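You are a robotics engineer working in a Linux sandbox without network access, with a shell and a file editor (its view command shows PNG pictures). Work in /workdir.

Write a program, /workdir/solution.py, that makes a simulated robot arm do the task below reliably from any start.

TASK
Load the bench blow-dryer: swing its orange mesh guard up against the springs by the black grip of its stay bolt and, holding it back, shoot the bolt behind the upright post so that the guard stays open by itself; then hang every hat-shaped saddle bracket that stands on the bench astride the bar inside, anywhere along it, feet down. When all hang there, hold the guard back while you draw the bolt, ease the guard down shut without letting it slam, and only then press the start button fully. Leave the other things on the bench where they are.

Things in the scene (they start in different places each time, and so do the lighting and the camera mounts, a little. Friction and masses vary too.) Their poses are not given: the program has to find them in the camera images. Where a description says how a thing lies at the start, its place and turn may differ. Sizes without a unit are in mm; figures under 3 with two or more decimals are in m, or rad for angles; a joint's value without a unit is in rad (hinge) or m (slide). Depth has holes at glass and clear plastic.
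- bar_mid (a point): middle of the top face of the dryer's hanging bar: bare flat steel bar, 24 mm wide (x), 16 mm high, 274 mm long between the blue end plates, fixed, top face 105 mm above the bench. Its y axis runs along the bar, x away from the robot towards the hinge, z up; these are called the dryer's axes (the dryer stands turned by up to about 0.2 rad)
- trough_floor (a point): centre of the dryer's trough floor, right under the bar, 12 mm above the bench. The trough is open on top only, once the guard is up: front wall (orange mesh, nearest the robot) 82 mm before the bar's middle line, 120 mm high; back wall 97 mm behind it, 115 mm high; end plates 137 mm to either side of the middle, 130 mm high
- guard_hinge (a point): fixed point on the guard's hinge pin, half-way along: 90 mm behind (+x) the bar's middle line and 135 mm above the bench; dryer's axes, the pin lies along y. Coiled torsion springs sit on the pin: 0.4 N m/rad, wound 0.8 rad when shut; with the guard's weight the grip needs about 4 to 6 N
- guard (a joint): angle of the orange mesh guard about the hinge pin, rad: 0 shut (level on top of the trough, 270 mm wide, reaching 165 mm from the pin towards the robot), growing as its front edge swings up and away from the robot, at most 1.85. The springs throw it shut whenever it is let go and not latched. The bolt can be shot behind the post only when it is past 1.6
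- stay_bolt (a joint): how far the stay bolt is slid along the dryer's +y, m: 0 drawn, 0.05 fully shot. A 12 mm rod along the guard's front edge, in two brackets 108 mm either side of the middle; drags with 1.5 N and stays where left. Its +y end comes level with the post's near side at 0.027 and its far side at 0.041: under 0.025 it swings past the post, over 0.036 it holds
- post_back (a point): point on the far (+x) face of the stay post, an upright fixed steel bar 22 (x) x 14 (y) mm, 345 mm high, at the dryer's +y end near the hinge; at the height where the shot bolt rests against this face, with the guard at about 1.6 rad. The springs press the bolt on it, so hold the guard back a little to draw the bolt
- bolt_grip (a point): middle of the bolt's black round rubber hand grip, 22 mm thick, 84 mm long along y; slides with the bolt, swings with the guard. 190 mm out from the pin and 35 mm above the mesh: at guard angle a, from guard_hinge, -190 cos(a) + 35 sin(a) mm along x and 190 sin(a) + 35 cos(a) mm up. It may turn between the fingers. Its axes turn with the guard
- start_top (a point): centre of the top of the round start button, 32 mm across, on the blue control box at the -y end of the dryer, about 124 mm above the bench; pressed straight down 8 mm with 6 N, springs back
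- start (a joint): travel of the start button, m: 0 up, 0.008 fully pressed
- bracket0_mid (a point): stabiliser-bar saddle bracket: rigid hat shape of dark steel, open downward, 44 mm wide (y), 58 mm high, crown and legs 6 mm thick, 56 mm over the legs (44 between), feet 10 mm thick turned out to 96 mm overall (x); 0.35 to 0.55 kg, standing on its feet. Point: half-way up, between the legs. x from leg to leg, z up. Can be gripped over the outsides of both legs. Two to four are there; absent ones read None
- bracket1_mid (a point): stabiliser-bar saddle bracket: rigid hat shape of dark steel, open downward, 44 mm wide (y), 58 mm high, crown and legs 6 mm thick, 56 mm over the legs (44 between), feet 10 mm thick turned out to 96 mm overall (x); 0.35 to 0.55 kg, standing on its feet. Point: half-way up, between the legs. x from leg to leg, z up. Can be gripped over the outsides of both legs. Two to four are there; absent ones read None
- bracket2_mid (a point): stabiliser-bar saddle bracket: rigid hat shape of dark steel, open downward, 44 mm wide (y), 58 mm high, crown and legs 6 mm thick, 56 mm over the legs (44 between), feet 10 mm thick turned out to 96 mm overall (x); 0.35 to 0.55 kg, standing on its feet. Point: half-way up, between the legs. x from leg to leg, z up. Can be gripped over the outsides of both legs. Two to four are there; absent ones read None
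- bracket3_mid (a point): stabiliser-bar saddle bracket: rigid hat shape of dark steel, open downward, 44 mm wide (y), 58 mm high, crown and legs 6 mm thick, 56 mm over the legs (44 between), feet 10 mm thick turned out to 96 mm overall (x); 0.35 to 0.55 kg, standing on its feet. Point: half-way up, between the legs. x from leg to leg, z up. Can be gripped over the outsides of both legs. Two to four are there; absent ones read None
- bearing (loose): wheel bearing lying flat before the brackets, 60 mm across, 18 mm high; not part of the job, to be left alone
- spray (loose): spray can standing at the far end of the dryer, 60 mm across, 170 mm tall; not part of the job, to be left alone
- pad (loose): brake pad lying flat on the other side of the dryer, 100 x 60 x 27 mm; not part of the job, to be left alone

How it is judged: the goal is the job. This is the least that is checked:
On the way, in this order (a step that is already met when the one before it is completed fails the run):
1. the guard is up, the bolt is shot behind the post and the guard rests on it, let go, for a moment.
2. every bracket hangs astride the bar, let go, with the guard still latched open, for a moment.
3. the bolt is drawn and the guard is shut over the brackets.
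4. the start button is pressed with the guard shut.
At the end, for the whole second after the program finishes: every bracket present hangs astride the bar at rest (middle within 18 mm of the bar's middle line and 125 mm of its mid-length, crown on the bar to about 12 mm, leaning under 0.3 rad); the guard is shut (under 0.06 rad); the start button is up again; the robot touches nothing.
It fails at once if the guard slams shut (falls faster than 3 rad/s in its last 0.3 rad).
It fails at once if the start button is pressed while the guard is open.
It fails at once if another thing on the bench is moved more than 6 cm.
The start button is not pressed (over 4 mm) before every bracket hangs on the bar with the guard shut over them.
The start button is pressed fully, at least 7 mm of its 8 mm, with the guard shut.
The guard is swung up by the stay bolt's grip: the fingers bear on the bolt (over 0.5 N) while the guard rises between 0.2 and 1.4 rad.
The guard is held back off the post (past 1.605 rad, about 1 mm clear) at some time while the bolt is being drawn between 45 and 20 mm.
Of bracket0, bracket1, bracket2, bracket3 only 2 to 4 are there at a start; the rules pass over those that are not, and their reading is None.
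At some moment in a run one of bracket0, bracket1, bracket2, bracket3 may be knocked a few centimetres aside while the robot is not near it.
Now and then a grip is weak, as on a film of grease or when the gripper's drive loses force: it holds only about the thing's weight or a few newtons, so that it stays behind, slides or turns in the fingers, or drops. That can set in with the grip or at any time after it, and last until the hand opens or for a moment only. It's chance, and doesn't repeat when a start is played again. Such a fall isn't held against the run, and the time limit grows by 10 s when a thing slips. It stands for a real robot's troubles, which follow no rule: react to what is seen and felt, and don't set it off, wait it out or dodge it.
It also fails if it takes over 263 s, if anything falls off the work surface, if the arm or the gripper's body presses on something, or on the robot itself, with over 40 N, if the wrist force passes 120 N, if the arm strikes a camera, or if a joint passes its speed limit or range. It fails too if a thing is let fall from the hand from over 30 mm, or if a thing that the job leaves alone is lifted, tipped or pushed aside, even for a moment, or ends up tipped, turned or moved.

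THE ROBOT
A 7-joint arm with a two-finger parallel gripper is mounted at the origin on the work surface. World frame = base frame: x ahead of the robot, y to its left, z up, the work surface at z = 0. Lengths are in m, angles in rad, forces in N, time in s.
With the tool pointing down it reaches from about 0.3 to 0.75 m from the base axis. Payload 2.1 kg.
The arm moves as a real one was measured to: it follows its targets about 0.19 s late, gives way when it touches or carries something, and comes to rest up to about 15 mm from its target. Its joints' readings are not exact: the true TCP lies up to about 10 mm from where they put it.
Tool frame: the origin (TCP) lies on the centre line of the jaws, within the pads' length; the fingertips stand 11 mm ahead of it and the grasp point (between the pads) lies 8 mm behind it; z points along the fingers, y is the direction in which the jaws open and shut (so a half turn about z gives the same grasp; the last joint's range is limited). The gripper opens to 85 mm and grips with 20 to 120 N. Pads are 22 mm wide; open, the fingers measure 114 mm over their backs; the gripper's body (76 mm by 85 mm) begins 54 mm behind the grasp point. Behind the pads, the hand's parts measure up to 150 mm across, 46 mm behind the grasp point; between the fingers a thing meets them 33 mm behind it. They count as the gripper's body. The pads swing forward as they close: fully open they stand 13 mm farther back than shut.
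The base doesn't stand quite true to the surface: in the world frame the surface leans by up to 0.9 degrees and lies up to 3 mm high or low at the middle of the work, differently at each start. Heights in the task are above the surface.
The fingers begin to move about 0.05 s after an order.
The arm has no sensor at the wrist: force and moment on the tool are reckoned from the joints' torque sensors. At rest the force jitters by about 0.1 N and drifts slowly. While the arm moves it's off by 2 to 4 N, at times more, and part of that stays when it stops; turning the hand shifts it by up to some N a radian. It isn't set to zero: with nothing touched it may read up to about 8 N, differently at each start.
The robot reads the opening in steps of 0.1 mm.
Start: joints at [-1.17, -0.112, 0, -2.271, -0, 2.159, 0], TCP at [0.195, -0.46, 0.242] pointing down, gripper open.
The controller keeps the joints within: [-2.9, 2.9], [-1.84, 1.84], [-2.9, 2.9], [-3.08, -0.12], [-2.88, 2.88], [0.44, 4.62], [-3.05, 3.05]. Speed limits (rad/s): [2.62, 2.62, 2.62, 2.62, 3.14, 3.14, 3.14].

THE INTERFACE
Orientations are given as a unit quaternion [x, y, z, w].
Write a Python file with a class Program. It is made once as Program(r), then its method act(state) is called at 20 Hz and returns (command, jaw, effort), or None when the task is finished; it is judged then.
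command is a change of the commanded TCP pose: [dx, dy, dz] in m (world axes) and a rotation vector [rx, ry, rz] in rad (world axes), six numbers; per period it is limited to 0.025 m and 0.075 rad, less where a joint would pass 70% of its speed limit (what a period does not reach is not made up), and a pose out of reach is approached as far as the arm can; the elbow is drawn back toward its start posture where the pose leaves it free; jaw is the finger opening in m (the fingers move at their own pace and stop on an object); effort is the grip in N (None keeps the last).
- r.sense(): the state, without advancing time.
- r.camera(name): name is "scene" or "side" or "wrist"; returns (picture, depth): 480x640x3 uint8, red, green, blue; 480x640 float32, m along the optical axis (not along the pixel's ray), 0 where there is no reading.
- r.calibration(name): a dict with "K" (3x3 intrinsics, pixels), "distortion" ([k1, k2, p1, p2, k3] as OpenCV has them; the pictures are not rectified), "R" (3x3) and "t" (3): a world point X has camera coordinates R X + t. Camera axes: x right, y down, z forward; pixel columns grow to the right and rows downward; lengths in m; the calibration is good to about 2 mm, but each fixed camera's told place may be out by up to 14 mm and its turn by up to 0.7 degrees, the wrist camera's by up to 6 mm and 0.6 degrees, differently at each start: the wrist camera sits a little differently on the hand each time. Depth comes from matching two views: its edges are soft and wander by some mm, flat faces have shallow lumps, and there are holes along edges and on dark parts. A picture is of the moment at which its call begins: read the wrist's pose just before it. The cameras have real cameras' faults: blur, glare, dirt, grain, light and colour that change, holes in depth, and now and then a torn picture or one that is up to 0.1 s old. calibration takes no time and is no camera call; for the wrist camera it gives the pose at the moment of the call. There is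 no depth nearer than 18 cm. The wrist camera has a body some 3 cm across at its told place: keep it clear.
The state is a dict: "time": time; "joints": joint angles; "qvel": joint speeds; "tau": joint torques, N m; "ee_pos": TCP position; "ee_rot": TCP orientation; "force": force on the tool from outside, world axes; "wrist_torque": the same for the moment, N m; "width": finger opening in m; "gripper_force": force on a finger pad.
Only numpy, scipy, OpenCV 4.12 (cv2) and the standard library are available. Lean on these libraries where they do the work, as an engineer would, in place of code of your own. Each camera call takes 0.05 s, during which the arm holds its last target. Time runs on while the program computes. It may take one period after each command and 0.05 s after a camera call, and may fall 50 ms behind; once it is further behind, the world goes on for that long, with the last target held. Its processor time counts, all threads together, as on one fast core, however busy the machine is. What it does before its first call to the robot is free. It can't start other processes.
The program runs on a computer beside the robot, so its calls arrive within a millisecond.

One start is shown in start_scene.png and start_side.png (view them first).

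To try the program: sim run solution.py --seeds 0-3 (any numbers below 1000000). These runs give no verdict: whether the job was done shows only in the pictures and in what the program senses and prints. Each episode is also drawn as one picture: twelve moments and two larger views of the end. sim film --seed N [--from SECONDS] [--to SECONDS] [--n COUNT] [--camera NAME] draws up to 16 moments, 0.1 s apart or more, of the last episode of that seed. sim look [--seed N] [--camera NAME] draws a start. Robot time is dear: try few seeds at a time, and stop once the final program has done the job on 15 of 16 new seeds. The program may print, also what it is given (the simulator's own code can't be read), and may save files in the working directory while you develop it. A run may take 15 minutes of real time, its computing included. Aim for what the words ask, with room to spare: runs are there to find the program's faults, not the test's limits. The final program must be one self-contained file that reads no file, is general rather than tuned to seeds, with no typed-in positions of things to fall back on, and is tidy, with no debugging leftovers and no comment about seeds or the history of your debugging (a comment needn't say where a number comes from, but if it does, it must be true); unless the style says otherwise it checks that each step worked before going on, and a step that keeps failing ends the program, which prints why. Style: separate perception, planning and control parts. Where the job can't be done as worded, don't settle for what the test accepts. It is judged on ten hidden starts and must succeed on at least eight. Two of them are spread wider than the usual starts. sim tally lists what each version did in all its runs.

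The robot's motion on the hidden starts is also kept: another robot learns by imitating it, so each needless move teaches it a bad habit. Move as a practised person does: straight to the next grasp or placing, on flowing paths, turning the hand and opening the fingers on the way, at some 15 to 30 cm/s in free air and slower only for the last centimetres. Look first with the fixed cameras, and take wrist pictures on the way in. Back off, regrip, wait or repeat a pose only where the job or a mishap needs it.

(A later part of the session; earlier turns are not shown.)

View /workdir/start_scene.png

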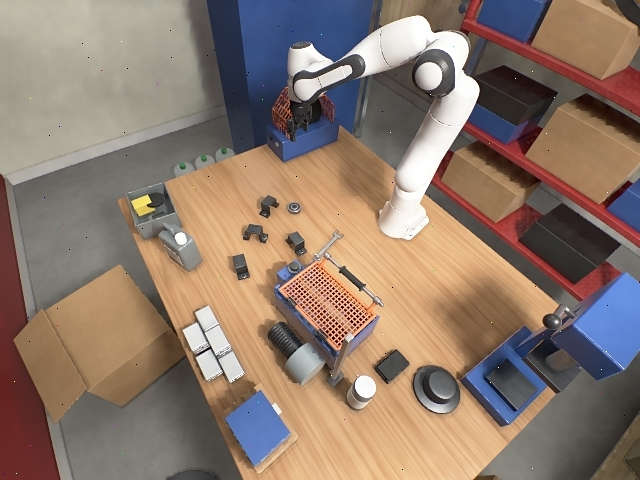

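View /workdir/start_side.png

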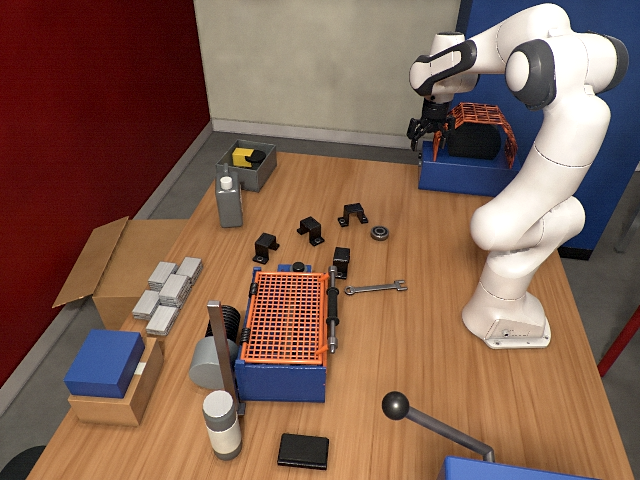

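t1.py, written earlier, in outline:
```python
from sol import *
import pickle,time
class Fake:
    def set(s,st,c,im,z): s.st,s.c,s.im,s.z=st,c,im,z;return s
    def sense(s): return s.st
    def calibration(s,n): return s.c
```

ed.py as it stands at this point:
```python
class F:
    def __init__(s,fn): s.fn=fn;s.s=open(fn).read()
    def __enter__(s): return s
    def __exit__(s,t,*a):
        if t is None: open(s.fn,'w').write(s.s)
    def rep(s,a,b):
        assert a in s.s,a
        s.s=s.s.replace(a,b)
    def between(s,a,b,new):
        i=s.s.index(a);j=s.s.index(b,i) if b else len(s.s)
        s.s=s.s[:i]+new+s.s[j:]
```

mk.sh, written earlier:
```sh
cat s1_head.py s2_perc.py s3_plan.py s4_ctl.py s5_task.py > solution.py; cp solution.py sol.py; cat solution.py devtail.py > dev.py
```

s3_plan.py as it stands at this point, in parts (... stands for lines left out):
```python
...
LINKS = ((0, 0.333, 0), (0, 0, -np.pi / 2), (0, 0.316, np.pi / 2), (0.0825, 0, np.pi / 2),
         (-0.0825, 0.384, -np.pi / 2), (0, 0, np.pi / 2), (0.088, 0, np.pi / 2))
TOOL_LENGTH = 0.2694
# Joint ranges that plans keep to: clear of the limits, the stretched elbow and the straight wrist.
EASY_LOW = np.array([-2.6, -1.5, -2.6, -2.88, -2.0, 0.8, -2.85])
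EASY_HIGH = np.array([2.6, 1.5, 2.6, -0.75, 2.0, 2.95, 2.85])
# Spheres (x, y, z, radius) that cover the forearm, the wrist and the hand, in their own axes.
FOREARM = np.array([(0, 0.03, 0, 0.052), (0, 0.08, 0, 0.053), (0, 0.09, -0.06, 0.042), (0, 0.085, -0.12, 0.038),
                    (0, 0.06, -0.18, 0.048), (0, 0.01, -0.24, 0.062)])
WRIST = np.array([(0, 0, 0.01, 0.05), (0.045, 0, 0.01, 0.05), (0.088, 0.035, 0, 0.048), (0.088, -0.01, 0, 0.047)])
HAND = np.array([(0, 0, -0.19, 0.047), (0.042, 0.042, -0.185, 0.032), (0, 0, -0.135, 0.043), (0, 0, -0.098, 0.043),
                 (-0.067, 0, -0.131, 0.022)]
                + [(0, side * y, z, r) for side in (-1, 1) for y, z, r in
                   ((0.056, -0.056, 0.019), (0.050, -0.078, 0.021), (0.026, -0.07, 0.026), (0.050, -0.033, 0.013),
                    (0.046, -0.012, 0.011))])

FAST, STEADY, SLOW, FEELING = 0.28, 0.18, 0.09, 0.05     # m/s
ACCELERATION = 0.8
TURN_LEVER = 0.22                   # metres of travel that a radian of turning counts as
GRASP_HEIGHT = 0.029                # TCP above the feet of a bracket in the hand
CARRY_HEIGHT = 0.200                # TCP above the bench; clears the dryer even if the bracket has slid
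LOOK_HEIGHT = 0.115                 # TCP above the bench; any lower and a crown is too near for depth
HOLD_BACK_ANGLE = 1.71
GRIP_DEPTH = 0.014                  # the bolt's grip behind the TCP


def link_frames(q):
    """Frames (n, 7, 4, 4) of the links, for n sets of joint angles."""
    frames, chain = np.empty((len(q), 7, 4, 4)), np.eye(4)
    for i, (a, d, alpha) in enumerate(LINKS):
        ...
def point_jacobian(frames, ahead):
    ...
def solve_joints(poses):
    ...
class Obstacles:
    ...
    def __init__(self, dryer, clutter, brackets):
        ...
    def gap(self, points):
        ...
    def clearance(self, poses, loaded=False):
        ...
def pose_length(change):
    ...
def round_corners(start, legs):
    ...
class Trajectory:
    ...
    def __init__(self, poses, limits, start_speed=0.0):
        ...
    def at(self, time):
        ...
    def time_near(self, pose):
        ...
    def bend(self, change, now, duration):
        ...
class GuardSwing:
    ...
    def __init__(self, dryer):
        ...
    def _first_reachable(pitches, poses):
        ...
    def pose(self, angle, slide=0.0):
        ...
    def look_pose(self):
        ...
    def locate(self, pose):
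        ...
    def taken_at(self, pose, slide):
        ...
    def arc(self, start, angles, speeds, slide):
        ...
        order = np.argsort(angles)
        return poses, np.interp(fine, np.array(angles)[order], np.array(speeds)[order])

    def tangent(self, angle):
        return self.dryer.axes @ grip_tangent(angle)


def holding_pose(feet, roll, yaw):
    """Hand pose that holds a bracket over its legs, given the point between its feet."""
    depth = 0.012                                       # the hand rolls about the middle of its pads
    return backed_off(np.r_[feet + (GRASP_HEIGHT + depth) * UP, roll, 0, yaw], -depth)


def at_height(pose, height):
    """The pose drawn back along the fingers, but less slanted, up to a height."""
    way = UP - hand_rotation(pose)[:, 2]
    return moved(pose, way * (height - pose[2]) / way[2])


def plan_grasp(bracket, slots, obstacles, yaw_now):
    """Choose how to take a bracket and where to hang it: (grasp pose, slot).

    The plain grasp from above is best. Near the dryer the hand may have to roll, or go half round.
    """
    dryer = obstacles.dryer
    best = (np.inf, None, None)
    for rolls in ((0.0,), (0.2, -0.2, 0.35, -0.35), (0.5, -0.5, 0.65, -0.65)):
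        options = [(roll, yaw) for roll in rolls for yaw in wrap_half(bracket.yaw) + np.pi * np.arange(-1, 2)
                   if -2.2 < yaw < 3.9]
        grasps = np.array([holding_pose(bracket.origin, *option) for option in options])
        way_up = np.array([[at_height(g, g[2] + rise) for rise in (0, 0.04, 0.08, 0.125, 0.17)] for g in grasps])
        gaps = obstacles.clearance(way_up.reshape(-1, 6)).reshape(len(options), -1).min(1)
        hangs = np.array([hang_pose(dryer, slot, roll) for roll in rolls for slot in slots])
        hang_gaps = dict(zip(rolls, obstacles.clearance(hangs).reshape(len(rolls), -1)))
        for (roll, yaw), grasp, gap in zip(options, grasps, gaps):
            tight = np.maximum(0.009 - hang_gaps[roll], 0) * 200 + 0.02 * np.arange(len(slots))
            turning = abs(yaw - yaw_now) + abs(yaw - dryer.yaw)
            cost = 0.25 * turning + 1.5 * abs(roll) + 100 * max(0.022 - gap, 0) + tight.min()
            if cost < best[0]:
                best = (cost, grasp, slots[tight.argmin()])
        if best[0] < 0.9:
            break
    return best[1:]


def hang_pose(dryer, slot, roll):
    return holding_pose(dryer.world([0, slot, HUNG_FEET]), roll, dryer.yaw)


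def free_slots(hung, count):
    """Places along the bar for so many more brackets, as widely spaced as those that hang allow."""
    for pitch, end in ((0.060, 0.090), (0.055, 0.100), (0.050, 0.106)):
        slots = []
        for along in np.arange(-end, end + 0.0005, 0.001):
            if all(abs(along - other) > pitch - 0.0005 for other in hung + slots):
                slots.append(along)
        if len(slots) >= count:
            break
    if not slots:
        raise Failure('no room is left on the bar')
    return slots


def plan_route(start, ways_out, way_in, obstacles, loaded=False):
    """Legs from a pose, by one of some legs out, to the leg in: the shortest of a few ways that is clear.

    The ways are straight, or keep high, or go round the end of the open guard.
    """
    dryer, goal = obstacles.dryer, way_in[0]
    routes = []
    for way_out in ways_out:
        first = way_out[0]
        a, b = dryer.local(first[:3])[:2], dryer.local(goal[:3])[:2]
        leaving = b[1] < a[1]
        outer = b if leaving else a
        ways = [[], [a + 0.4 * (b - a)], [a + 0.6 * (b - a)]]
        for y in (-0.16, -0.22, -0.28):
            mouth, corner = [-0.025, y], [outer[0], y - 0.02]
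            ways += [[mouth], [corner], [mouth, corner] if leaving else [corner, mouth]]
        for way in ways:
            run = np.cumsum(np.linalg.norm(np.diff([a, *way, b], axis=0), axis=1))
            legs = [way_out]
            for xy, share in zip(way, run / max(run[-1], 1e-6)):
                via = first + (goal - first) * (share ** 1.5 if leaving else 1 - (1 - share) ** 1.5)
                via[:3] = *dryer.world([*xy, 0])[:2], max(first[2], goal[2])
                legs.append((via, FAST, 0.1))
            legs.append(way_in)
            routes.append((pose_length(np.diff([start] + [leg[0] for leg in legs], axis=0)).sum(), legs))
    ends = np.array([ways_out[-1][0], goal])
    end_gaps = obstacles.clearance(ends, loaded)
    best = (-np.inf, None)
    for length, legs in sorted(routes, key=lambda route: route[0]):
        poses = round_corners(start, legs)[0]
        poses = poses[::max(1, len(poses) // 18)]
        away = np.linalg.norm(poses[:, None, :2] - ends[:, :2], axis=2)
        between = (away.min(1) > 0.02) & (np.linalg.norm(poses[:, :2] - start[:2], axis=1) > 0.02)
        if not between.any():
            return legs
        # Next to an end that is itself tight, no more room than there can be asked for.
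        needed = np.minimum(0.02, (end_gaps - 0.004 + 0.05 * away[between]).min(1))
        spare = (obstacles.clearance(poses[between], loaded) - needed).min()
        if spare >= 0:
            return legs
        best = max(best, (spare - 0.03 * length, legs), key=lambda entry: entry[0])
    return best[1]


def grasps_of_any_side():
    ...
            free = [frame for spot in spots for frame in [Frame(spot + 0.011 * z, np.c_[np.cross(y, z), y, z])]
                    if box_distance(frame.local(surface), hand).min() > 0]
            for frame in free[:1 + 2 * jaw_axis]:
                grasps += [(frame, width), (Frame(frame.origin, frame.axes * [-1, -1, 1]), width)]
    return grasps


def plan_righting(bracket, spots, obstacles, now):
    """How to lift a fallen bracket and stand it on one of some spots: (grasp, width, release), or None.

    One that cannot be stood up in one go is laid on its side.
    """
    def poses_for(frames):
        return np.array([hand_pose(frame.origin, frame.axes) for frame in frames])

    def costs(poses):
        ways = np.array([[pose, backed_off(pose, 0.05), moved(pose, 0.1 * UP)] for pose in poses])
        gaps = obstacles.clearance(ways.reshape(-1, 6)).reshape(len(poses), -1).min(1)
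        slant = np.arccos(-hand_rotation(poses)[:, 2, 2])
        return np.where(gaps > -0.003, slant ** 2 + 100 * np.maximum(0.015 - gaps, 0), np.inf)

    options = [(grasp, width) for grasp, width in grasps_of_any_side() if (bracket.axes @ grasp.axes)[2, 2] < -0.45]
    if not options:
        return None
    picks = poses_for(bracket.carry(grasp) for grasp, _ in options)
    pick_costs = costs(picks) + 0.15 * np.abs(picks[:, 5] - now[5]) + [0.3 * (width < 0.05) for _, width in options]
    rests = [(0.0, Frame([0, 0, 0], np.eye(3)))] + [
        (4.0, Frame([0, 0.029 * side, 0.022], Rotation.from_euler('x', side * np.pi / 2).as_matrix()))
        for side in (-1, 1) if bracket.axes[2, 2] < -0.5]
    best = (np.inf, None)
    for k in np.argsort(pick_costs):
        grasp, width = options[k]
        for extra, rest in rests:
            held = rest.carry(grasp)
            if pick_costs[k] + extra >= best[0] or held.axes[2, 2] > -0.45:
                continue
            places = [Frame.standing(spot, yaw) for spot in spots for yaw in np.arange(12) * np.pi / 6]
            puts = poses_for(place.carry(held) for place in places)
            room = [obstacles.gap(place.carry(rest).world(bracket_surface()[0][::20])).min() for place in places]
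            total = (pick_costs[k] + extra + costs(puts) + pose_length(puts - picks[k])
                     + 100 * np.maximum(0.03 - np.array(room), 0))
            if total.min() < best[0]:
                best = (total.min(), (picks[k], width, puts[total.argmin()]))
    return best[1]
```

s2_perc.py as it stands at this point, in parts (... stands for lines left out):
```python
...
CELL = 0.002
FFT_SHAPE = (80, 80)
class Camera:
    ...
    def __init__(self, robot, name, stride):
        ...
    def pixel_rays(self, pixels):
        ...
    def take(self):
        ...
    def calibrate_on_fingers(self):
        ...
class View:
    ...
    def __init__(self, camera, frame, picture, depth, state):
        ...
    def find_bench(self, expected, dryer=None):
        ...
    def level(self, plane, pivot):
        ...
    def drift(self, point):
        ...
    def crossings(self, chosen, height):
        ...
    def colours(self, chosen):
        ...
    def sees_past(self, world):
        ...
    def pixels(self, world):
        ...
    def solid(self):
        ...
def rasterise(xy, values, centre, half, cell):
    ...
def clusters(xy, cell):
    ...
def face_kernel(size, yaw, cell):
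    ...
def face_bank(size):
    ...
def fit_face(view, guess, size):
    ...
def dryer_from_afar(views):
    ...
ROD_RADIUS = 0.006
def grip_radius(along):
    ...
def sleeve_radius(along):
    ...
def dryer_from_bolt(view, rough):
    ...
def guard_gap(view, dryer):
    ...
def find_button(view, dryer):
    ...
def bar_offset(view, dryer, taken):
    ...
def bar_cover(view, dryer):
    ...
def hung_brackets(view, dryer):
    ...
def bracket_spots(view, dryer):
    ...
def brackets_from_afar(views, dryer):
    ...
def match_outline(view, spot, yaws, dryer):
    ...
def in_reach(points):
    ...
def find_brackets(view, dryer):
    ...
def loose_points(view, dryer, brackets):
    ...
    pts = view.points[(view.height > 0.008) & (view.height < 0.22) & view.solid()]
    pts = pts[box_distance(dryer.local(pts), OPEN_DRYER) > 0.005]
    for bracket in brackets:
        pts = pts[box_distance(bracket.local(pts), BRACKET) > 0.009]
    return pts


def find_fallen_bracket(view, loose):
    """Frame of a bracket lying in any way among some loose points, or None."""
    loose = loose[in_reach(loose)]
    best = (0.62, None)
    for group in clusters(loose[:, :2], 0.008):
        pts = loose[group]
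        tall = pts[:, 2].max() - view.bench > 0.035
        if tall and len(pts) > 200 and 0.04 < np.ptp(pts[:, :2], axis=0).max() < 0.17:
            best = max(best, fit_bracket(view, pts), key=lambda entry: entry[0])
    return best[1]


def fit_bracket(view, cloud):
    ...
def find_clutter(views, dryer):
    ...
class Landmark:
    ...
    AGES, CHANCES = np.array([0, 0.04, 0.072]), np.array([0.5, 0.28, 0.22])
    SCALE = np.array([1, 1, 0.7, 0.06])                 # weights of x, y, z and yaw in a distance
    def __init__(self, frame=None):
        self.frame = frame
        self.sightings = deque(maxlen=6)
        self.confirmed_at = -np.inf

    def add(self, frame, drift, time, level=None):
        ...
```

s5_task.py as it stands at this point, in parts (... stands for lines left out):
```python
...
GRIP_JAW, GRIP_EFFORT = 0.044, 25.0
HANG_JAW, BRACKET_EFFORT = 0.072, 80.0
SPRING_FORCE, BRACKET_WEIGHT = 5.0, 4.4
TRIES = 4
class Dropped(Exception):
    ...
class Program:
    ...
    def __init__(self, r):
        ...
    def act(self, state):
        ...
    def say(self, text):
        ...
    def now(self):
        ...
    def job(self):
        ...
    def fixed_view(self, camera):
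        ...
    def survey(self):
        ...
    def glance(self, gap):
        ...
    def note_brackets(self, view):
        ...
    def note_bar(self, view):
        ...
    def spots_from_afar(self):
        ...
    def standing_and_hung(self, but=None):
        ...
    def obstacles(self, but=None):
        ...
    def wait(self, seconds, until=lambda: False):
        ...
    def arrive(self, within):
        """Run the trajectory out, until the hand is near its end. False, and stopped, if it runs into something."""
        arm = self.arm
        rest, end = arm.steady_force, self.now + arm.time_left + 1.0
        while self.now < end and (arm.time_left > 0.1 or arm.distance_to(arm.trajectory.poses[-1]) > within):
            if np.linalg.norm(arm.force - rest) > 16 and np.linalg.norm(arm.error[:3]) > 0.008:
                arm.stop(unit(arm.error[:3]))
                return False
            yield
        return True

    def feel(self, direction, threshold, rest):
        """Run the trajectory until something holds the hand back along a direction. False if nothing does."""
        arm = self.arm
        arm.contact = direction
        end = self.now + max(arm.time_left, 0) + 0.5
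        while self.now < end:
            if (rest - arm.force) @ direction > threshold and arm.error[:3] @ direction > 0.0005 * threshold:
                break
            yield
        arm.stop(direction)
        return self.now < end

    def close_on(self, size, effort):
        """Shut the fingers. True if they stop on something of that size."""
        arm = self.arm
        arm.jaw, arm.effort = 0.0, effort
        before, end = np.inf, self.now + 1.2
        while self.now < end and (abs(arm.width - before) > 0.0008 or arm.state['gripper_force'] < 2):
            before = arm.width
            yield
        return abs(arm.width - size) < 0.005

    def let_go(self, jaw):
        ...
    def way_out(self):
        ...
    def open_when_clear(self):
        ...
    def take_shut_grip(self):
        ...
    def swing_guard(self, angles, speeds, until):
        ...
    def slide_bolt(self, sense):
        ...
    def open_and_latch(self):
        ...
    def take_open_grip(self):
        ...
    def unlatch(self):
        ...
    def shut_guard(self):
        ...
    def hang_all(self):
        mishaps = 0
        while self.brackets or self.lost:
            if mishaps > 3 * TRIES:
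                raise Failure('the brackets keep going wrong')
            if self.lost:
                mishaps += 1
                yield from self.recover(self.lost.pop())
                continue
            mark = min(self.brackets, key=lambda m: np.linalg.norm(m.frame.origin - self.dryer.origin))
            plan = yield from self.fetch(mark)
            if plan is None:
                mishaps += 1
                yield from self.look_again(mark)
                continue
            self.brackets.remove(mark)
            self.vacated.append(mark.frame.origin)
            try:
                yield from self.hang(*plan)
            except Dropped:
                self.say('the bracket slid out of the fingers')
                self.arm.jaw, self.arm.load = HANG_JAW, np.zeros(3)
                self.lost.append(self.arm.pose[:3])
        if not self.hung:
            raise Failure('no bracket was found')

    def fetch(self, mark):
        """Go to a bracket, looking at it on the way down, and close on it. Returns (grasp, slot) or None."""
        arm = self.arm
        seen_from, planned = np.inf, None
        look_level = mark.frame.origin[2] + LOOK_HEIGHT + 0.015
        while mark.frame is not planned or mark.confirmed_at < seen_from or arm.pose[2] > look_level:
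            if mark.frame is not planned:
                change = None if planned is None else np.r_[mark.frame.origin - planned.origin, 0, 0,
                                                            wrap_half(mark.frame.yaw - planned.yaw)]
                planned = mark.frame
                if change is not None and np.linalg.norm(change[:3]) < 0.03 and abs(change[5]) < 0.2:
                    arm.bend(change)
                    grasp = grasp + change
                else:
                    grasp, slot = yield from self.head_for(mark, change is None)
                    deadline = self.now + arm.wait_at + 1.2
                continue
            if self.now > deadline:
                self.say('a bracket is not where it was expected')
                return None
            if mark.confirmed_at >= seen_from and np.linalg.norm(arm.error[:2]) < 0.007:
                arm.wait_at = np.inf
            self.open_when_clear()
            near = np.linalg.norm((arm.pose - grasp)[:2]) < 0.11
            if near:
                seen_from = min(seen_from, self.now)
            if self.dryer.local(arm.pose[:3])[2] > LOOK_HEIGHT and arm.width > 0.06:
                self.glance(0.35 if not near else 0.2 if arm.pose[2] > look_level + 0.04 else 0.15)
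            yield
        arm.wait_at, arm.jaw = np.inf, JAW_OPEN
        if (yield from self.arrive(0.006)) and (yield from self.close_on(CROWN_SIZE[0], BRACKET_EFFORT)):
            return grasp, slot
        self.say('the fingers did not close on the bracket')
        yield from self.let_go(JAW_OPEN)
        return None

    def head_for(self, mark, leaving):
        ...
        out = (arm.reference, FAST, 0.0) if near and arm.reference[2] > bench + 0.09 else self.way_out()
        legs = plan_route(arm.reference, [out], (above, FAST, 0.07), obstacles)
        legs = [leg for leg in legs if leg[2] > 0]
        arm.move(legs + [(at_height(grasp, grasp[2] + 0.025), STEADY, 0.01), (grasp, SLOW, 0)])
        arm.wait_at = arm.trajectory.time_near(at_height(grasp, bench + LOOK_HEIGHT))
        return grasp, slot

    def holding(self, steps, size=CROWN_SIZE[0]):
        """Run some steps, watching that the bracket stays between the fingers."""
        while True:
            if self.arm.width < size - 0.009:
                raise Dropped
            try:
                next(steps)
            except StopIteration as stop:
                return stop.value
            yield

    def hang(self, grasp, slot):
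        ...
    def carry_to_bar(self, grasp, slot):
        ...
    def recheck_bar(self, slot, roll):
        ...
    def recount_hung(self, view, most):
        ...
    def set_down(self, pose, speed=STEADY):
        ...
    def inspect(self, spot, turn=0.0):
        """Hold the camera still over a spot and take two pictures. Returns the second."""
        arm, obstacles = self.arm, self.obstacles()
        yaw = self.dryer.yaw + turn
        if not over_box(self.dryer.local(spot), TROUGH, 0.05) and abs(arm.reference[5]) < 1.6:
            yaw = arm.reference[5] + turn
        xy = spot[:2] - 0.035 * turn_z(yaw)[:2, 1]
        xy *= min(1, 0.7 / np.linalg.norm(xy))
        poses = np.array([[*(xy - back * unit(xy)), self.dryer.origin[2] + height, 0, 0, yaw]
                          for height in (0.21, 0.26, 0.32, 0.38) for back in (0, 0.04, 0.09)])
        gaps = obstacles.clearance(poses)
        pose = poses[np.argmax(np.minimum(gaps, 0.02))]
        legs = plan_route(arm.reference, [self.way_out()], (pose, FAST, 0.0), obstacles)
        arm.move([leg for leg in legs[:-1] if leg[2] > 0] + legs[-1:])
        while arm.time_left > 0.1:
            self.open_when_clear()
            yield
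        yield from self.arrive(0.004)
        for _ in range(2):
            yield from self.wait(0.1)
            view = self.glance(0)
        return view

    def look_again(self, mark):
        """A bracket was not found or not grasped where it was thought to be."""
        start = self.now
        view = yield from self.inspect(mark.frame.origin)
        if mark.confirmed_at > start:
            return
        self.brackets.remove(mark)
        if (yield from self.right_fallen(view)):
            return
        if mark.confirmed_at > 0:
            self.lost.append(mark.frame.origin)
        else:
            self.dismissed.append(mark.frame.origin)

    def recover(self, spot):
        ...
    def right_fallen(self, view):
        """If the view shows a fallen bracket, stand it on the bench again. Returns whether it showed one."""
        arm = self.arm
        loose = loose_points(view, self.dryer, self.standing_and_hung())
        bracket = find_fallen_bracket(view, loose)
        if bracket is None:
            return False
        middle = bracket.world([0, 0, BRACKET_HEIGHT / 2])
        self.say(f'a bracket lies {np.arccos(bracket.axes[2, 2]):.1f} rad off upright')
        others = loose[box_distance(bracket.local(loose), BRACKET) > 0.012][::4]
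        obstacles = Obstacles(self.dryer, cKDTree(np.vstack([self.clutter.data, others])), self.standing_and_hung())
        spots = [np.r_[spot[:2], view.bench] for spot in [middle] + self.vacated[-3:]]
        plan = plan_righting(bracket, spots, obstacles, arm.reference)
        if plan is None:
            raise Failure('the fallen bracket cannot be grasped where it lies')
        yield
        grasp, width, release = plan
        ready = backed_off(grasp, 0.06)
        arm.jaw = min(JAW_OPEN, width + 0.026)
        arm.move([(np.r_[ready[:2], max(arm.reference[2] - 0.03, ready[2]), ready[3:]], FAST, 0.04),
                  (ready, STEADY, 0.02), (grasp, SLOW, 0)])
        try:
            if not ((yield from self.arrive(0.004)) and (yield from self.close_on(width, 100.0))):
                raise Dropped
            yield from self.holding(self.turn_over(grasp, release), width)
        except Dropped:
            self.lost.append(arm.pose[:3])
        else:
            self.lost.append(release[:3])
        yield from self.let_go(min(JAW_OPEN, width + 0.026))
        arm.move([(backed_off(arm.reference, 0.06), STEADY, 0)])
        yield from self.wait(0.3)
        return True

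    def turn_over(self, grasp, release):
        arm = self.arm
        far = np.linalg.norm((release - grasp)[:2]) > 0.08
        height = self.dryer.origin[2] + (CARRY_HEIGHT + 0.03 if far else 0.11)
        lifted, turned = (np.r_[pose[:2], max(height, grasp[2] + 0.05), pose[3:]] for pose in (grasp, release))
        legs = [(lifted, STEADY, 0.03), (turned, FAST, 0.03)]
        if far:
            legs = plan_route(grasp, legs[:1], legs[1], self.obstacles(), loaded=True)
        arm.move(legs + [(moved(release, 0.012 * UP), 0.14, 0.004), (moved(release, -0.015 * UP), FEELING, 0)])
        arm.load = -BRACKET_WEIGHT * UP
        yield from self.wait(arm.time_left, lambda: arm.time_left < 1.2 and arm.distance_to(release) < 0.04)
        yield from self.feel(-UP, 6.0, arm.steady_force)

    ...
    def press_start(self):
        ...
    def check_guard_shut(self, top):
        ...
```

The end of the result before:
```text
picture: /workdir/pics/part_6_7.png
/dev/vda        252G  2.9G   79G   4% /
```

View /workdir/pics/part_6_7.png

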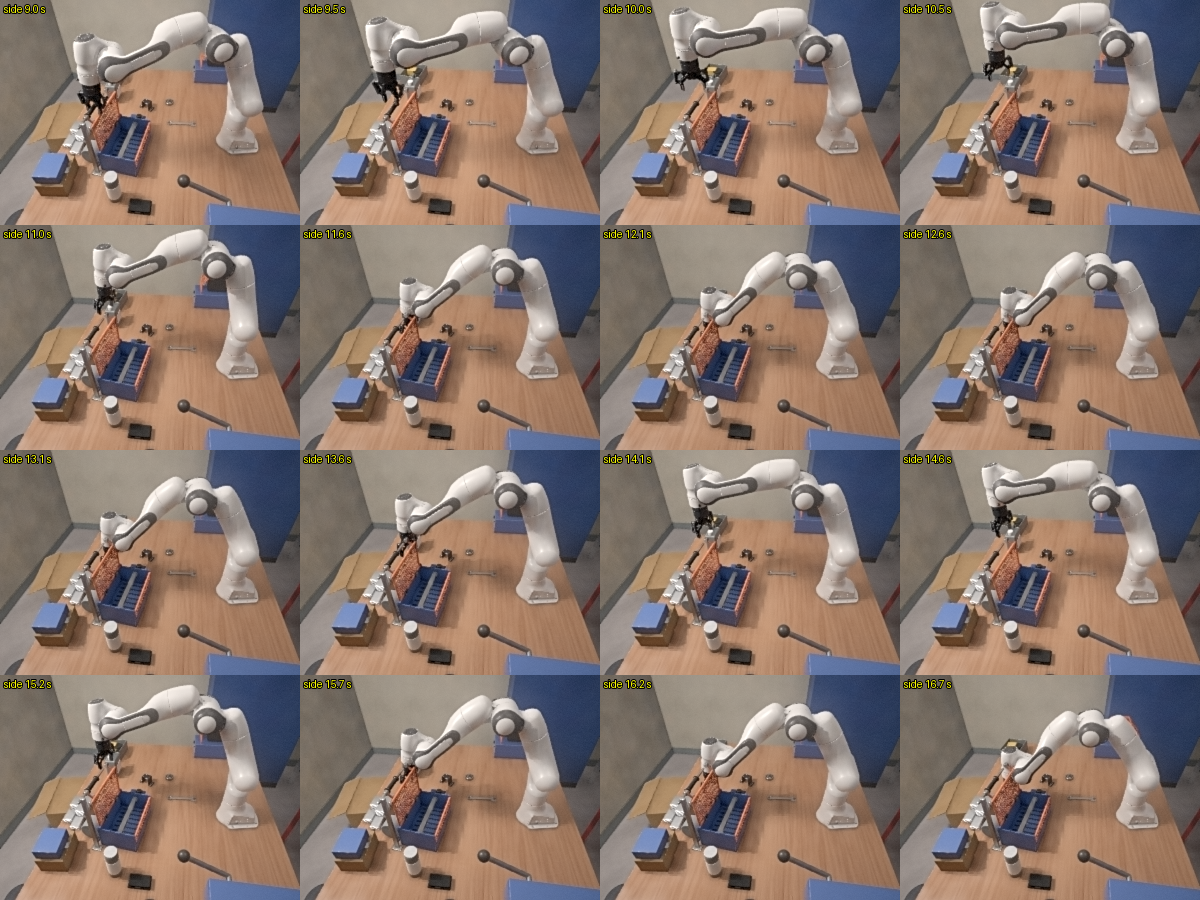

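```bash
cd /workdir; cat > v.py <<'E'
from t1 import *
from scipy.spatial import cKDTree
d=pickle.load(open('data/r8.pkl','rb'));ims=[]
for n,st,c,im,z in [s for s in d['shots'] if s[0]!='wrist']:
    v=Camera(Fake().set(st,c,cv2.imdecode(im,1),np.float32(cv2.imdecode(z,-1))/1e4),n,1).take();F=link_frames(st['joints'][None])[0]
    im=cv2.resize(v.picture[...,::-1],None,fx=3,fy=3);m=np.zeros(im.shape[:2],'u1')
    for link,S,a in((4,FOREARM,0),(5,WRIST,0),(6,HAND,TOOL_LENGTH)):
        for s in S:
            p=F[link,:3,:3]@(s[:3]+a*UP)+F[link,:3,3];cv2.circle(m,np.int32(v.pixels(p)[0]*3+1).tolist(),int(3*s[3]*c['K'][0,0]/v.frame.local(p)[2]),1,-1)
    im[m-cv2.erode(m,np.ones((3,3)))>0]=(0,255,0);y,x=np.nonzero(m);ims.append(cv2.getRectSubPix(im,(480,560),((x.min()+x.max())/2,(y.min()+y.max())/2)))
cv2.imwrite('pics/a.png',np.hstack(ims))
D=Frame.standing([.54,.13,0],-.1);O=Obstacles(D,cKDTree(np.ones((1,3))*9),[])
for yaw in(0,.8,1.45,-.8):
  print('yaw',yaw)
  for x in(.24,.19,.14,.09,0):
    row=''
    for y in(-.12,-.15,-.18,-.22,-.26):
      if x<.16 and y>-.21 or x<.08 and y>-.25: row+=' '*26;continue
      b=D.world([x,y,0]);out=[]
      for ps in([0],[-.2,.2],[-.33,.33],[-.45,.45]):
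        P=np.array([holding_pose(b,r,w)+[0,0,0,0,p,0] for r in np.arange(-.6,.61,.15) for p in ps for w in (yaw-.1,yaw-.1+np.pi*(1 if yaw<.5 else -1))])
        out.append(O.clearance(P).max())
      row+=' %4d %4d %4d %4d     |'%tuple(np.array(out)*1e3)
    print('%.2f'%x,row)
E
python3 v.py
```

View /workdir/pics/a.png

```text
yaw 0
0.24     2   -2   -7   -4     |   28   24   22   20     |   45   35   29   24     |   45   35   29   24     |   45   35   29   24     |
0.19    -2    7   13  -17     |   22   30    7   12     |   41   35   29   24     |   45   35   29   24     |   45   35   29   24     |
0.14                                                                                  31   35   29   24     |   45   35   29   24     |
0.09                                                                                  -3   -2   -1    0     |   36   35   29   24     |
0.00                                                                                                            36   35   29   24     |
yaw 0.8
0.24   -42  -30   -4   11     |  -41  -22   -5   23     |  -38    1   20   23     |  -19   35   29   23     |   14   35   29   23     |
0.19   -31    0    8   10     |  -28    1   29   24     |  -24   25   29   24     |    4   35   29   24     |   37   35   29   23     |
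0.14                                                                                  45   35   29   24     |   45   35   29   24     |
0.09                                                                                  31   32   29   24     |   45   35   29   24     |
0.00                                                                                                             4    6    8   10     |
yaw 1.45
0.24   -49  -37  -33  -20     |  -36  -37  -22    5     |  -20  -26    2   21     |  -37   -1   27   23     |  -12   29   29   24     |
0.19   -41  -27  -27  -14     |  -30  -24  -15    9     |  -15  -20    7   23     |    0   11   29   24     |    0   35   29   24     |
0.14                                                                                  13   14   29   23     |   26   35   29   24     |
0.09                                                                                   0   15   22   24     |   24   35   29   24     |
0.00                                                                                                           -23  -13   -4    1     |
yaw -0.8
0.24   -50  -24    4   10     |  -32    5   29   24     |   -8   33   29   24     |   27   35   29   24     |   45   35   29   24     |
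0.19   -41  -37   -9   10     |  -46   -9   18   24     |  -15   20   29   24     |   24   35   29   24     |   44   35   29   24     |
0.14                                                                                  11   28   29   24     |   27   35   29   24     |
0.09                                                                                  -9  -10   -4    6     |    6   11   14   17     |
0.00                                                                                                             4    6    8   10     |
```

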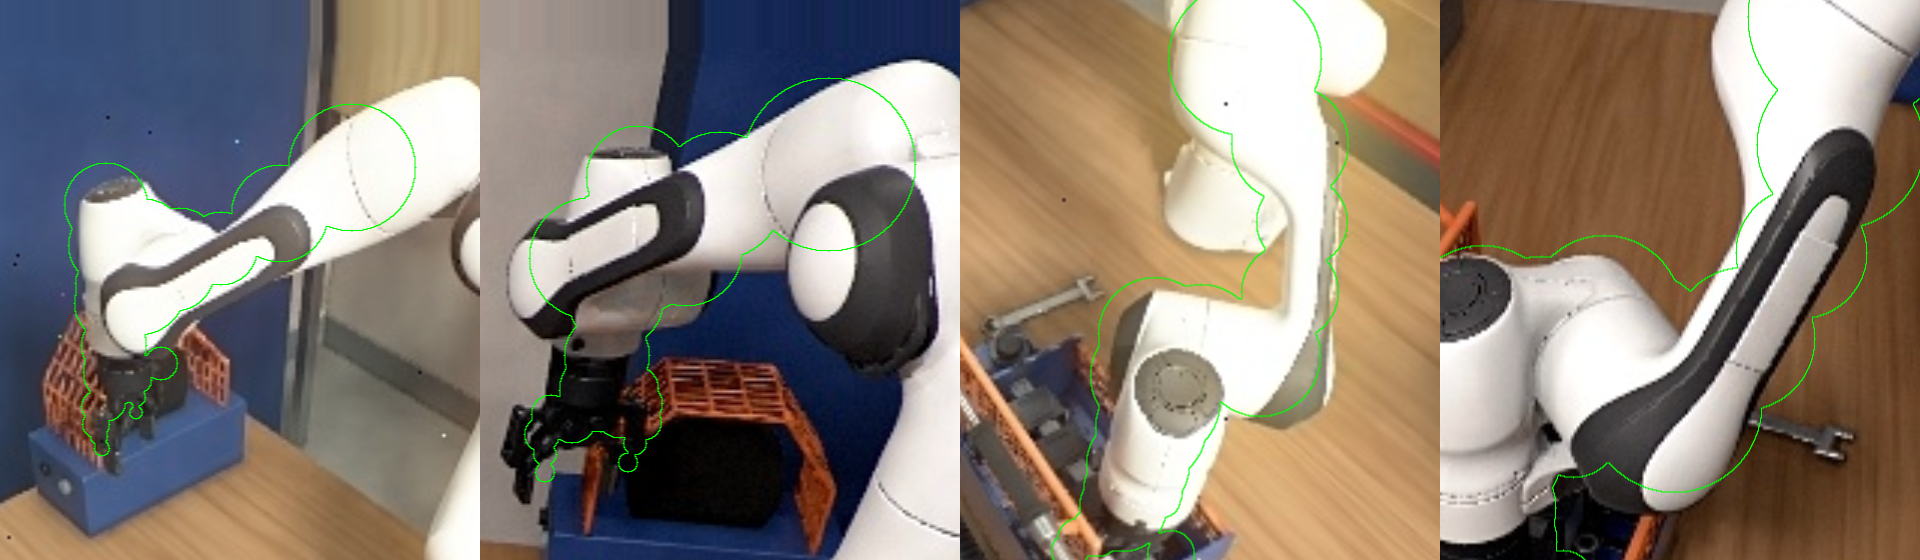

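```bash
cd /workdir; python3 - <<'E'
from ed import F
with F('s3_plan.py') as f:
    f.rep("(0, 0.03, 0, 0.052), (0, 0.08, 0, 0.053), (0, 0.09, -0.06, 0.042), (0, 0.085, -0.12, 0.038)","(0, 0.03, 0, 0.054), (0, 0.08, 0, 0.057), (0, 0.085, -0.06, 0.047), (0, 0.075, -0.12, 0.045)")
    f.rep("(0, 0, 0.01, 0.05), (0.045","(0, 0, 0.005, 0.055), (0.045")
    f.rep("GRIP_DEPTH = 0.014 ","LEAST_GAP = 0.009                   # between the arm and anything, at a grasp\nGRIP_DEPTH = 0.014 ")
    f.between("def holding_pose","def at_height",'''def holding_pose(feet, roll, pitch, yaw):
    """Hand pose that closes over a bracket's legs, given the point between its feet."""
    depth = 0.012                                       # the hand tilts about the middle of its pads
    return backed_off(np.r_[feet + (GRASP_HEIGHT + depth + 0.012 * abs(pitch)) * UP, roll, pitch, yaw], -depth)


''')
    f.between("def plan_grasp","def free_slots",'''def plan_grasp(bracket, slots, obstacles, yaw_now):
    """Choose how to take a bracket and where to hang it: (grasp pose, slot), or None if there is no room.

    The plain grasp from above is best. By the open guard the wrist must lean away: by rolling, which
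    the hand keeps when it hangs the bracket, or by pitching, in which case the fingers tip it as they close.
    """
    dryer = obstacles.dryer
    rolls = np.array([0, 0.2, -0.2, 0.35, -0.35, 0.5, -0.5])
    hangs = np.array([hang_pose(dryer, slot, roll) for roll in rolls for slot in slots])
    hang_gaps = obstacles.clearance(hangs).reshape(len(rolls), -1)
    hang_costs = np.where(hang_gaps > 0.001, 100 * np.maximum(0.008 - hang_gaps, 0), np.inf) + 0.02 * np.arange(len(slots))
    options = sorted((0.25 * (abs(yaw - yaw_now) + abs(yaw - dryer.yaw)) + 1.5 * abs(roll) + 2 * abs(pitch)
                      + 6 * pitch ** 2 + costs.min(), roll, pitch, yaw, slots[costs.argmin()])
                     for roll, costs in zip(rolls, hang_costs) for pitch in (0, 0.15, -0.15, 0.3, -0.3, 0.42, -0.42)
                     for yaw in wrap_half(bracket.yaw) + np.pi * np.arange(-1, 2) if -2.1 < yaw < 3.8)
    best = (np.inf, None)
    for first in range(0, len(options), 12):
        batch = [option for option in options[first:first + 12] if option[0] < best[0]]
        if not batch:
            break
        grasps = np.array([holding_pose(bracket.origin, *option[1:4]) for option in batch])
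        for option, grasp, gap in zip(batch, grasps, obstacles.clearance(grasps)):
            if gap > LEAST_GAP and option[0] + 70 * max(0.024 - gap, 0) < best[0]:
                way_up = np.array([at_height(grasp, grasp[2] + rise) for rise in (0.04, 0.08, 0.125, 0.17)])
                gap = min(gap, obstacles.clearance(way_up).min())
                cost = option[0] + 70 * max(0.024 - gap, 0)
                if gap > LEAST_GAP and cost < best[0]:
                    best = (cost, (grasp, option[4]))
    return best[1]


def hang_pose(dryer, slot, roll):
    return holding_pose(dryer.world([0, slot, HUNG_FEET]), roll, 0, dryer.yaw)


''')
    f.rep('''def plan_righting(bracket, spots, obstacles, now):
    """How to lift a fallen bracket and stand it on one of some spots: (grasp, width, release), or None.

    One that cannot be stood up in one go is laid on its side.''','''def plan_regrasp(bracket, spots, obstacles, now):
    """How to lift a fallen or hemmed-in bracket and stand it on one of some spots, where it is easy to take.

    Returns (grasp, width, release), or None. One that is upside down may first be laid on its side.''')
    f.between("        return np.where(gaps > -0.003","    options = [(grasp",'''        return np.where(gaps > -0.002, slant ** 2 + 100 * np.maximum(0.02 - gaps, 0), np.inf)

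''')
    f.rep('''    best = (np.inf, None)
    for k in np.argsort(pick_costs):''','''    places = [Frame.standing(spot, yaw) for spot in spots for yaw in np.arange(12) * np.pi / 6]
    from_above = obstacles.clearance(np.array([holding_pose(p.origin, 0, 0, wrap_half(p.yaw)) for p in places]))
    room = np.array([obstacles.gap(place.world(bracket_surface()[0][::20])).min() for place in places])
    place_costs = 100 * (np.maximum(0.025 - from_above, 0) + np.maximum(0.03 - room, 0)) + np.where(room > 0.008, 0, np.inf)
    places, place_costs = [places[i] for i in np.argsort(place_costs)[:60]], np.sort(place_costs)[:60]
    best = (np.inf, None)
    for k in np.argsort(pick_costs)[:30]:''')
    f.between("            places = [Frame.standing(spot, yaw) for spot in spots for yaw in np.arange(12) * np.pi / 6]\n            puts","            if total.min()",'''            puts = poses_for(place.carry(held) for place in places)
            total = pick_costs[k] + extra + place_costs + costs(puts) + 2 * pose_length(puts - picks[k])
''')
with F('s2_perc.py') as f:
    f.rep('''def find_fallen_bracket''','''def bare_spots(view, around):
    """Points of the bench, at and around a place, where a view shows much of it."""
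    bench = cKDTree(view.points[np.abs(view.height) < 0.003][::5, :2])
    ring = [around[:2] + radius * turn_z(angle)[:2, 0] for radius in (0.07, 0.13) for angle in np.arange(6) * np.pi / 3]
    patch = 0.035 * np.array([(0, 0), (1, 1), (1, -1), (-1, 1), (-1, -1)])
    return [np.r_[xy, view.bench] for xy in [around[:2]] + [xy for xy in ring if bench.query(xy + patch)[0].max() < 0.02]]


def find_fallen_bracket''')
    f.rep("        self.confirmed_at = -np.inf\n","        self.confirmed_at = -np.inf\n")
with F('s5_task.py') as f:
    f.rep('''        before, end = np.inf, self.now + 1.2
        while self.now < end and (abs(arm.width - before) > 0.0008 or arm.state['gripper_force'] < 2):
            before = arm.width
            yield
        return abs(arm.width - size) < 0.005''','''        before, end = np.inf, self.now + 1.0
        while self.now < end and arm.width > size - 0.005:
            if abs(arm.width - before) < 0.0008 and arm.width < size + 0.003 and arm.state['gripper_force'] > 2:
                break
            before = arm.width
            yield
        return size - 0.005 < arm.width < size + 0.012''')
    f.between("            mark = min(self.brackets","            self.brackets.remove(mark)",'''            for mark in sorted(self.brackets, key=lambda m: np.linalg.norm(m.frame.origin - self.dryer.origin)):
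                plan = self.grasp_for(mark)
                yield
                if plan is not None:
                    plan = yield from self.fetch(mark, plan)
                    break
            if plan is None:
                mishaps += 1
                yield from self.look_again(mark)
                continue
''')
    f.between("    def fetch(self","    def holding(self",'''    def grasp_for(self, mark):
        slots = free_slots(self.hung, len(self.brackets))
        return plan_grasp(mark.frame, slots, self.obstacles(mark), self.arm.reference[5])

    def fetch(self, mark, plan):
        """Go to a bracket, looking at it on the way down, and close on it. Returns (grasp, slot) or None."""
        arm, planned, (grasp, slot) = self.arm, mark.frame, plan
        look_level = self.dryer.origin[2] + LOOK_HEIGHT + 0.015
        seen_from, deadline = np.inf, self.head_for(mark, grasp)
        while mark.confirmed_at < seen_from or arm.pose[2] > look_level:
            if self.now > deadline:
                self.say('a bracket is not where it was expected')
                return None
            self.open_when_clear()
            near = np.linalg.norm((arm.pose - grasp)[:2]) < 0.11
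            if near:
                seen_from = min(seen_from, self.now)
            if arm.pose[2] > look_level - 0.025 and (near or arm.pose[2] > look_level + 0.03):
                self.glance(0.35 if not near else 0.2 if arm.pose[2] > look_level + 0.04 else 0.15)
            if mark.frame is not planned:
                change = np.r_[mark.frame.origin - planned.origin, 0, 0, wrap_half(mark.frame.yaw - planned.yaw)]
                planned = mark.frame
                small = np.linalg.norm(change[:3]) < 0.03 and abs(change[5]) < 0.25
                if small and self.obstacles(mark).clearance((grasp + change)[None])[0] > LEAST_GAP - 0.002:
                    arm.bend(change)
                    grasp = grasp + change
                else:
                    yield
                    plan = self.grasp_for(mark)
                    if plan is None:
                        return None
                    yield
                    grasp, slot = plan
                    deadline = self.head_for(mark, grasp)
            if mark.confirmed_at >= seen_from and np.linalg.norm(arm.error[:2]) < 0.007:
                arm.wait_at = np.inf
            yield
        arm.wait_at, arm.jaw = np.inf, JAW_OPEN
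        print('   grasp', self.dryer.local(grasp[:3]).round(3), grasp[3:].round(2), slot)
        if (yield from self.arrive(0.006)) and (yield from self.close_on(CROWN_SIZE[0], BRACKET_EFFORT)):
            return grasp, slot
        self.say('the fingers did not close on the bracket')
        yield from self.let_go(JAW_OPEN)
        return None

    def head_for(self, mark, grasp):
        """Start towards a grasp, to wait above it until the bracket has been seen. Returns a deadline for that."""
        arm, bench = self.arm, mark.frame.origin[2]
        above = at_height(grasp, bench + CARRY_HEIGHT)
        near = np.linalg.norm((arm.reference - above)[:2]) < 0.08 and arm.reference[2] > bench + 0.09
        if near and pose_length(np.r_[0, 0, 0, (above - arm.reference)[3:]]) < 0.1:
            above = at_height(grasp, np.clip(arm.reference[2] - 0.02, bench + LOOK_HEIGHT + 0.02, above[2]))
        out = (arm.reference, FAST, 0.0) if near else self.way_out()
        legs = plan_route(arm.reference, [out], (above, FAST, 0.07), self.obstacles(mark))
        legs = [leg for leg in legs if leg[2] > 0]
        arm.move(legs + [(at_height(grasp, grasp[2] + 0.025), STEADY, 0.01), (grasp, SLOW, 0)])
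        arm.wait_at = arm.trajectory.time_near(at_height(grasp, bench + LOOK_HEIGHT - 0.01))
        return self.now + arm.wait_at + 1.2

''')
    f.between("        xy = spot[:2] - 0.035","        gaps = obstacles",'''        xy = spot[:2] - 0.035 * turn_z(yaw)[:2, 1]
        xy *= min(1, 0.7 / np.linalg.norm(xy))
        poses = np.array([np.r_[np.r_[xy, self.dryer.origin[2] + height] + self.dryer.axes @ shift, 0, 0, yaw]
                          for height in (0.21, 0.26, 0.32, 0.38)
                          for shift in ((0, 0, 0), (-0.03, 0, 0), (0, -0.04, 0), (0, -0.08, 0), (-0.07, 0, 0))])
''')
    f.rep('''        if not over_box(self.dryer.local(spot), TROUGH, 0.05) and abs(arm.reference[5]) < 1.6:''','''        if not over_box(self.dryer.local(spot), TROUGH, 0.15) and abs(arm.reference[5]) < 1.6:''')
    f.rep('''"""A bracket was not found or not grasped where it was thought to be."""''','''"""A bracket was not found, or could not be grasped, where it was thought to be."""''')
    f.rep('''        if mark.confirmed_at > start:
            return
        self.brackets.remove(mark)
''','''        if mark.confirmed_at > start and self.grasp_for(mark) is not None:
            return
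        self.brackets.remove(mark)
        if mark.confirmed_at > start:
            self.say('a bracket is hemmed in: moving it into the open')
            return (yield from self.stand_in_the_open(view, mark.frame))
''')
    f.between("        arm = self.arm\n        loose = loose_points","        yield\n        grasp, width, release",'''        bracket = find_fallen_bracket(view, loose_points(view, self.dryer, self.standing_and_hung()))
        if bracket is not None:
            self.say(f'a bracket lies {np.arccos(bracket.axes[2, 2].clip(-1, 1)):.1f} rad off upright')
            yield from self.stand_in_the_open(view, bracket)
        return bracket is not None

    def stand_in_the_open(self, view, bracket):
        """Take a bracket by whichever side offers, and put it down where it can be taken from above."""
        arm = self.arm
        others = loose_points(view, self.dryer, self.standing_and_hung() + [bracket])
        others = others[box_distance(bracket.local(others), BRACKET) > 0.015][::4]
        obstacles = Obstacles(self.dryer, cKDTree(np.vstack([self.clutter.data, others])), self.standing_and_hung())
        spots = bare_spots(view, bracket.world([0, 0, BRACKET_HEIGHT / 2])) + self.vacated[-3:]
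        plan = plan_regrasp(bracket, [spot for spot in spots if not on_dryer(self.dryer, spot, 0.03)], obstacles,
                            arm.reference)
        if plan is None:
            raise Failure('a bracket cannot be grasped where it lies')
        print('   regrasp', self.dryer.local(bracket.origin).round(3), bracket.axes.round(2).tolist(), [np.round(x, 3) for x in plan])
''')
    f.rep('''        arm.move([(np.r_[ready[:2], max(arm.reference[2] - 0.03, ready[2]), ready[3:]], FAST, 0.04),
                  (ready, STEADY, 0.02), (grasp, SLOW, 0)])
''','''        above = moved(ready, 0.07 * UP)
        legs = plan_route(arm.reference, [(arm.reference, FAST, 0.0)], (above, FAST, 0.04), obstacles)
        arm.move(legs[1:] + [(ready, STEADY, 0.02), (grasp, SLOW, 0)])
''')
    f.rep("        yield from self.wait(0.3)\n        return True\n","        yield from self.wait(0.45)\n")
    f.rep("        far = np.linalg.norm((release - grasp)[:2]) > 0.08\n","        far = np.linalg.norm((release - grasp)[:2]) > 0.15 or on_dryer(self.dryer, grasp[:3], 0.0)\n")
E
sh mk.sh; sim run dev.py --seeds 7,0,8,9 | grep -v drawn,
```

```text
seed 7: ran (38.67 s, 0.12 s of it while the program computed)
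  peaks (forces smoothed over 0.04 s; joint_speed as a share of its limit): {'wrist_N': 20.53, 'joint_speed': 0.52}
  printed:
    log 20
      0.1 s  found the dryer and 2 brackets
      4.5 s  holding the bolt, slid by 10 mm
       slide True (np.float64(1.714429133530506), np.float64(0.04393537976827526))
      8.7 s  the guard rests on the post at 1.58 rad
       grasp [ 0.181 -0.162  0.036] [ 0.2  -0.42  1.19] -0.09
       landed True [ 9.8  4.1 61.4]
     16.1 s  the bracket did not go down over the bar
       landed True [ 3.9 -0.6 10.3]
     19.5 s  bracket 1 hangs on the bar
       grasp [ 0.004 -0.397  0.028] [ 0.    0.   -0.41] -0.029999999999999943
       landed True [ 3.4  1.9 -0.4]
     26.1 s  bracket 2 hangs on the bar
       slide True (np.float64(1.6687819855721773), np.float64(-0.0018057793675308785))
     31.0 s  the bolt is drawn
     33.9 s  the guard is down at -0.00 rad
       gaps [np.float64(-0.0007244655066276362)]
     36.6 s  pressed the start button by 5 mm
     37.4 s  done, with 2 brackets hung
seed 0: stopped at 33.54 s: the arm or the gripper's body pressed on something with over 40 N (gripper body on guard_c0) (33.54 s, 0.18 s of it while the program computed)
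  peaks (forces smoothed over 0.04 s; joint_speed as a share of its limit): {'wrist_N': 39.1, 'joint_speed': 0.43}
  printed:
    log 22
      0.1 s  found the dryer and 2 brackets
      4.2 s  holding the bolt, slid by 2 mm
       slide True (np.float64(1.7035441465370746), np.float64(0.046210475773434276))
      8.3 s  the guard rests on the post at 1.58 rad
       grasp [ 0.194 -0.132  0.037] [ 0.5   0.42 -0.83] -0.029999999999999943
       landed True [-3.4  3.8 63.8]
     16.3 s  the bracket did not go down over the bar
       landed True [-3.4  6.3 63.1]
     19.2 s  the bracket did not go down over the bar
       landed True [-2.1  3.1 64.4]
     20.7 s  the bracket did not go down over the bar
       landed True [-3.3  6.6 63.5]
     23.5 s  the bracket did not go down over the bar
       landed True [-2.2  1.8 64.5]
     25.1 s  the bracket did not go down over the bar
       landed True [-3.5  6.8 63.8]
     27.9 s  the bracket did not go down over the bar
       landed True [-2.2  1.2 64.5]
     29.4 s  the bracket did not go down over the bar
       landed True [-3.2  6.5 63.8]
     32.2 s  the bracket did not go down over the bar
seed 8: ran (55.32 s, 0.22 s of it while the program computed)
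  peaks (forces smoothed over 0.04 s; joint_speed as a share of its limit): {'wrist_N': 23.11, 'joint_speed': 0.41}
  printed:
    log 23
      0.1 s  found the dryer and 4 brackets
      4.8 s  holding the bolt, slid by 7 mm
       slide True (np.float64(1.7030976978795633), np.float64(0.04590006600243664))
      8.9 s  the guard rests on the post at 1.59 rad
       grasp [ 0.113 -0.388  0.029] [0.   0.   0.15] -0.09
       landed True [ 3.2  2.1 -3. ]
     16.1 s  bracket 1 hangs on the bar
       grasp [-0.154 -0.548  0.03 ] [0.  0.  0.6] -0.029999999999999943
       landed True [ 3.5  2.1 -3.1]
     24.0 s  bracket 2 hangs on the bar
       grasp [-0.007 -0.55   0.031] [ 0.    0.   -0.58] 0.03000000000000011
       landed True [ 2.3  2.1 -2.5]
     32.9 s  bracket 3 hangs on the bar
       grasp [-0.141 -0.736  0.03 ] [0.   0.   1.05] 0.09000000000000016
       landed True [ 3.   2.3 -4. ]
     43.0 s  bracket 4 hangs on the bar
       slide True (np.float64(1.6727348991819568), np.float64(-0.001610130540814738))
     47.6 s  the bolt is drawn
     50.5 s  the guard is down at -0.02 rad
       gaps [np.float64(0.0006035778025678673)]
     53.2 s  pressed the start button by 9 mm
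     54.0 s  done, with 4 brackets hung
seed 9: ran (42.47 s, 0.22 s of it while the program computed)
  peaks (forces smoothed over 0.04 s; joint_speed as a share of its limit): {'wrist_N': 18.25, 'joint_speed': 0.43}
  printed:
    log 21
      0.1 s  found the dryer and 4 brackets
      4.6 s  holding the bolt, slid by 11 mm
       slide True (np.float64(1.6941281573085838), np.float64(0.04811880262791342))
      8.7 s  the guard rests on the post at 1.59 rad
       grasp [ 0.136 -0.325  0.03 ] [0.2  0.   1.36] -0.09
       landed True [ 2.9 -0.3 -1.2]
     16.1 s  bracket 1 hangs on the bar
       grasp [-0.055 -0.409  0.03 ] [ 0.    0.   -0.47] -0.029999999999999943
       landed True [ 3.3  1.5 -3.6]
     23.0 s  bracket 2 hangs on the bar
       grasp [-0.221 -0.415  0.032] [0.   0.   1.45] 0.03000000000000011
       landed True [ 3.4  1.8 -3.8]
     31.1 s  bracket 3 hangs on the bar
       grasp [-0.107 -0.514  0.033] [ 0.    0.   -1.14] 0.09000000000000016
       landed True [ 0.4  4.9 45.3]
     39.3 s  the bracket did not go down over the bar
     41.1 s  stopped: no room is left on the bar
4 run
```

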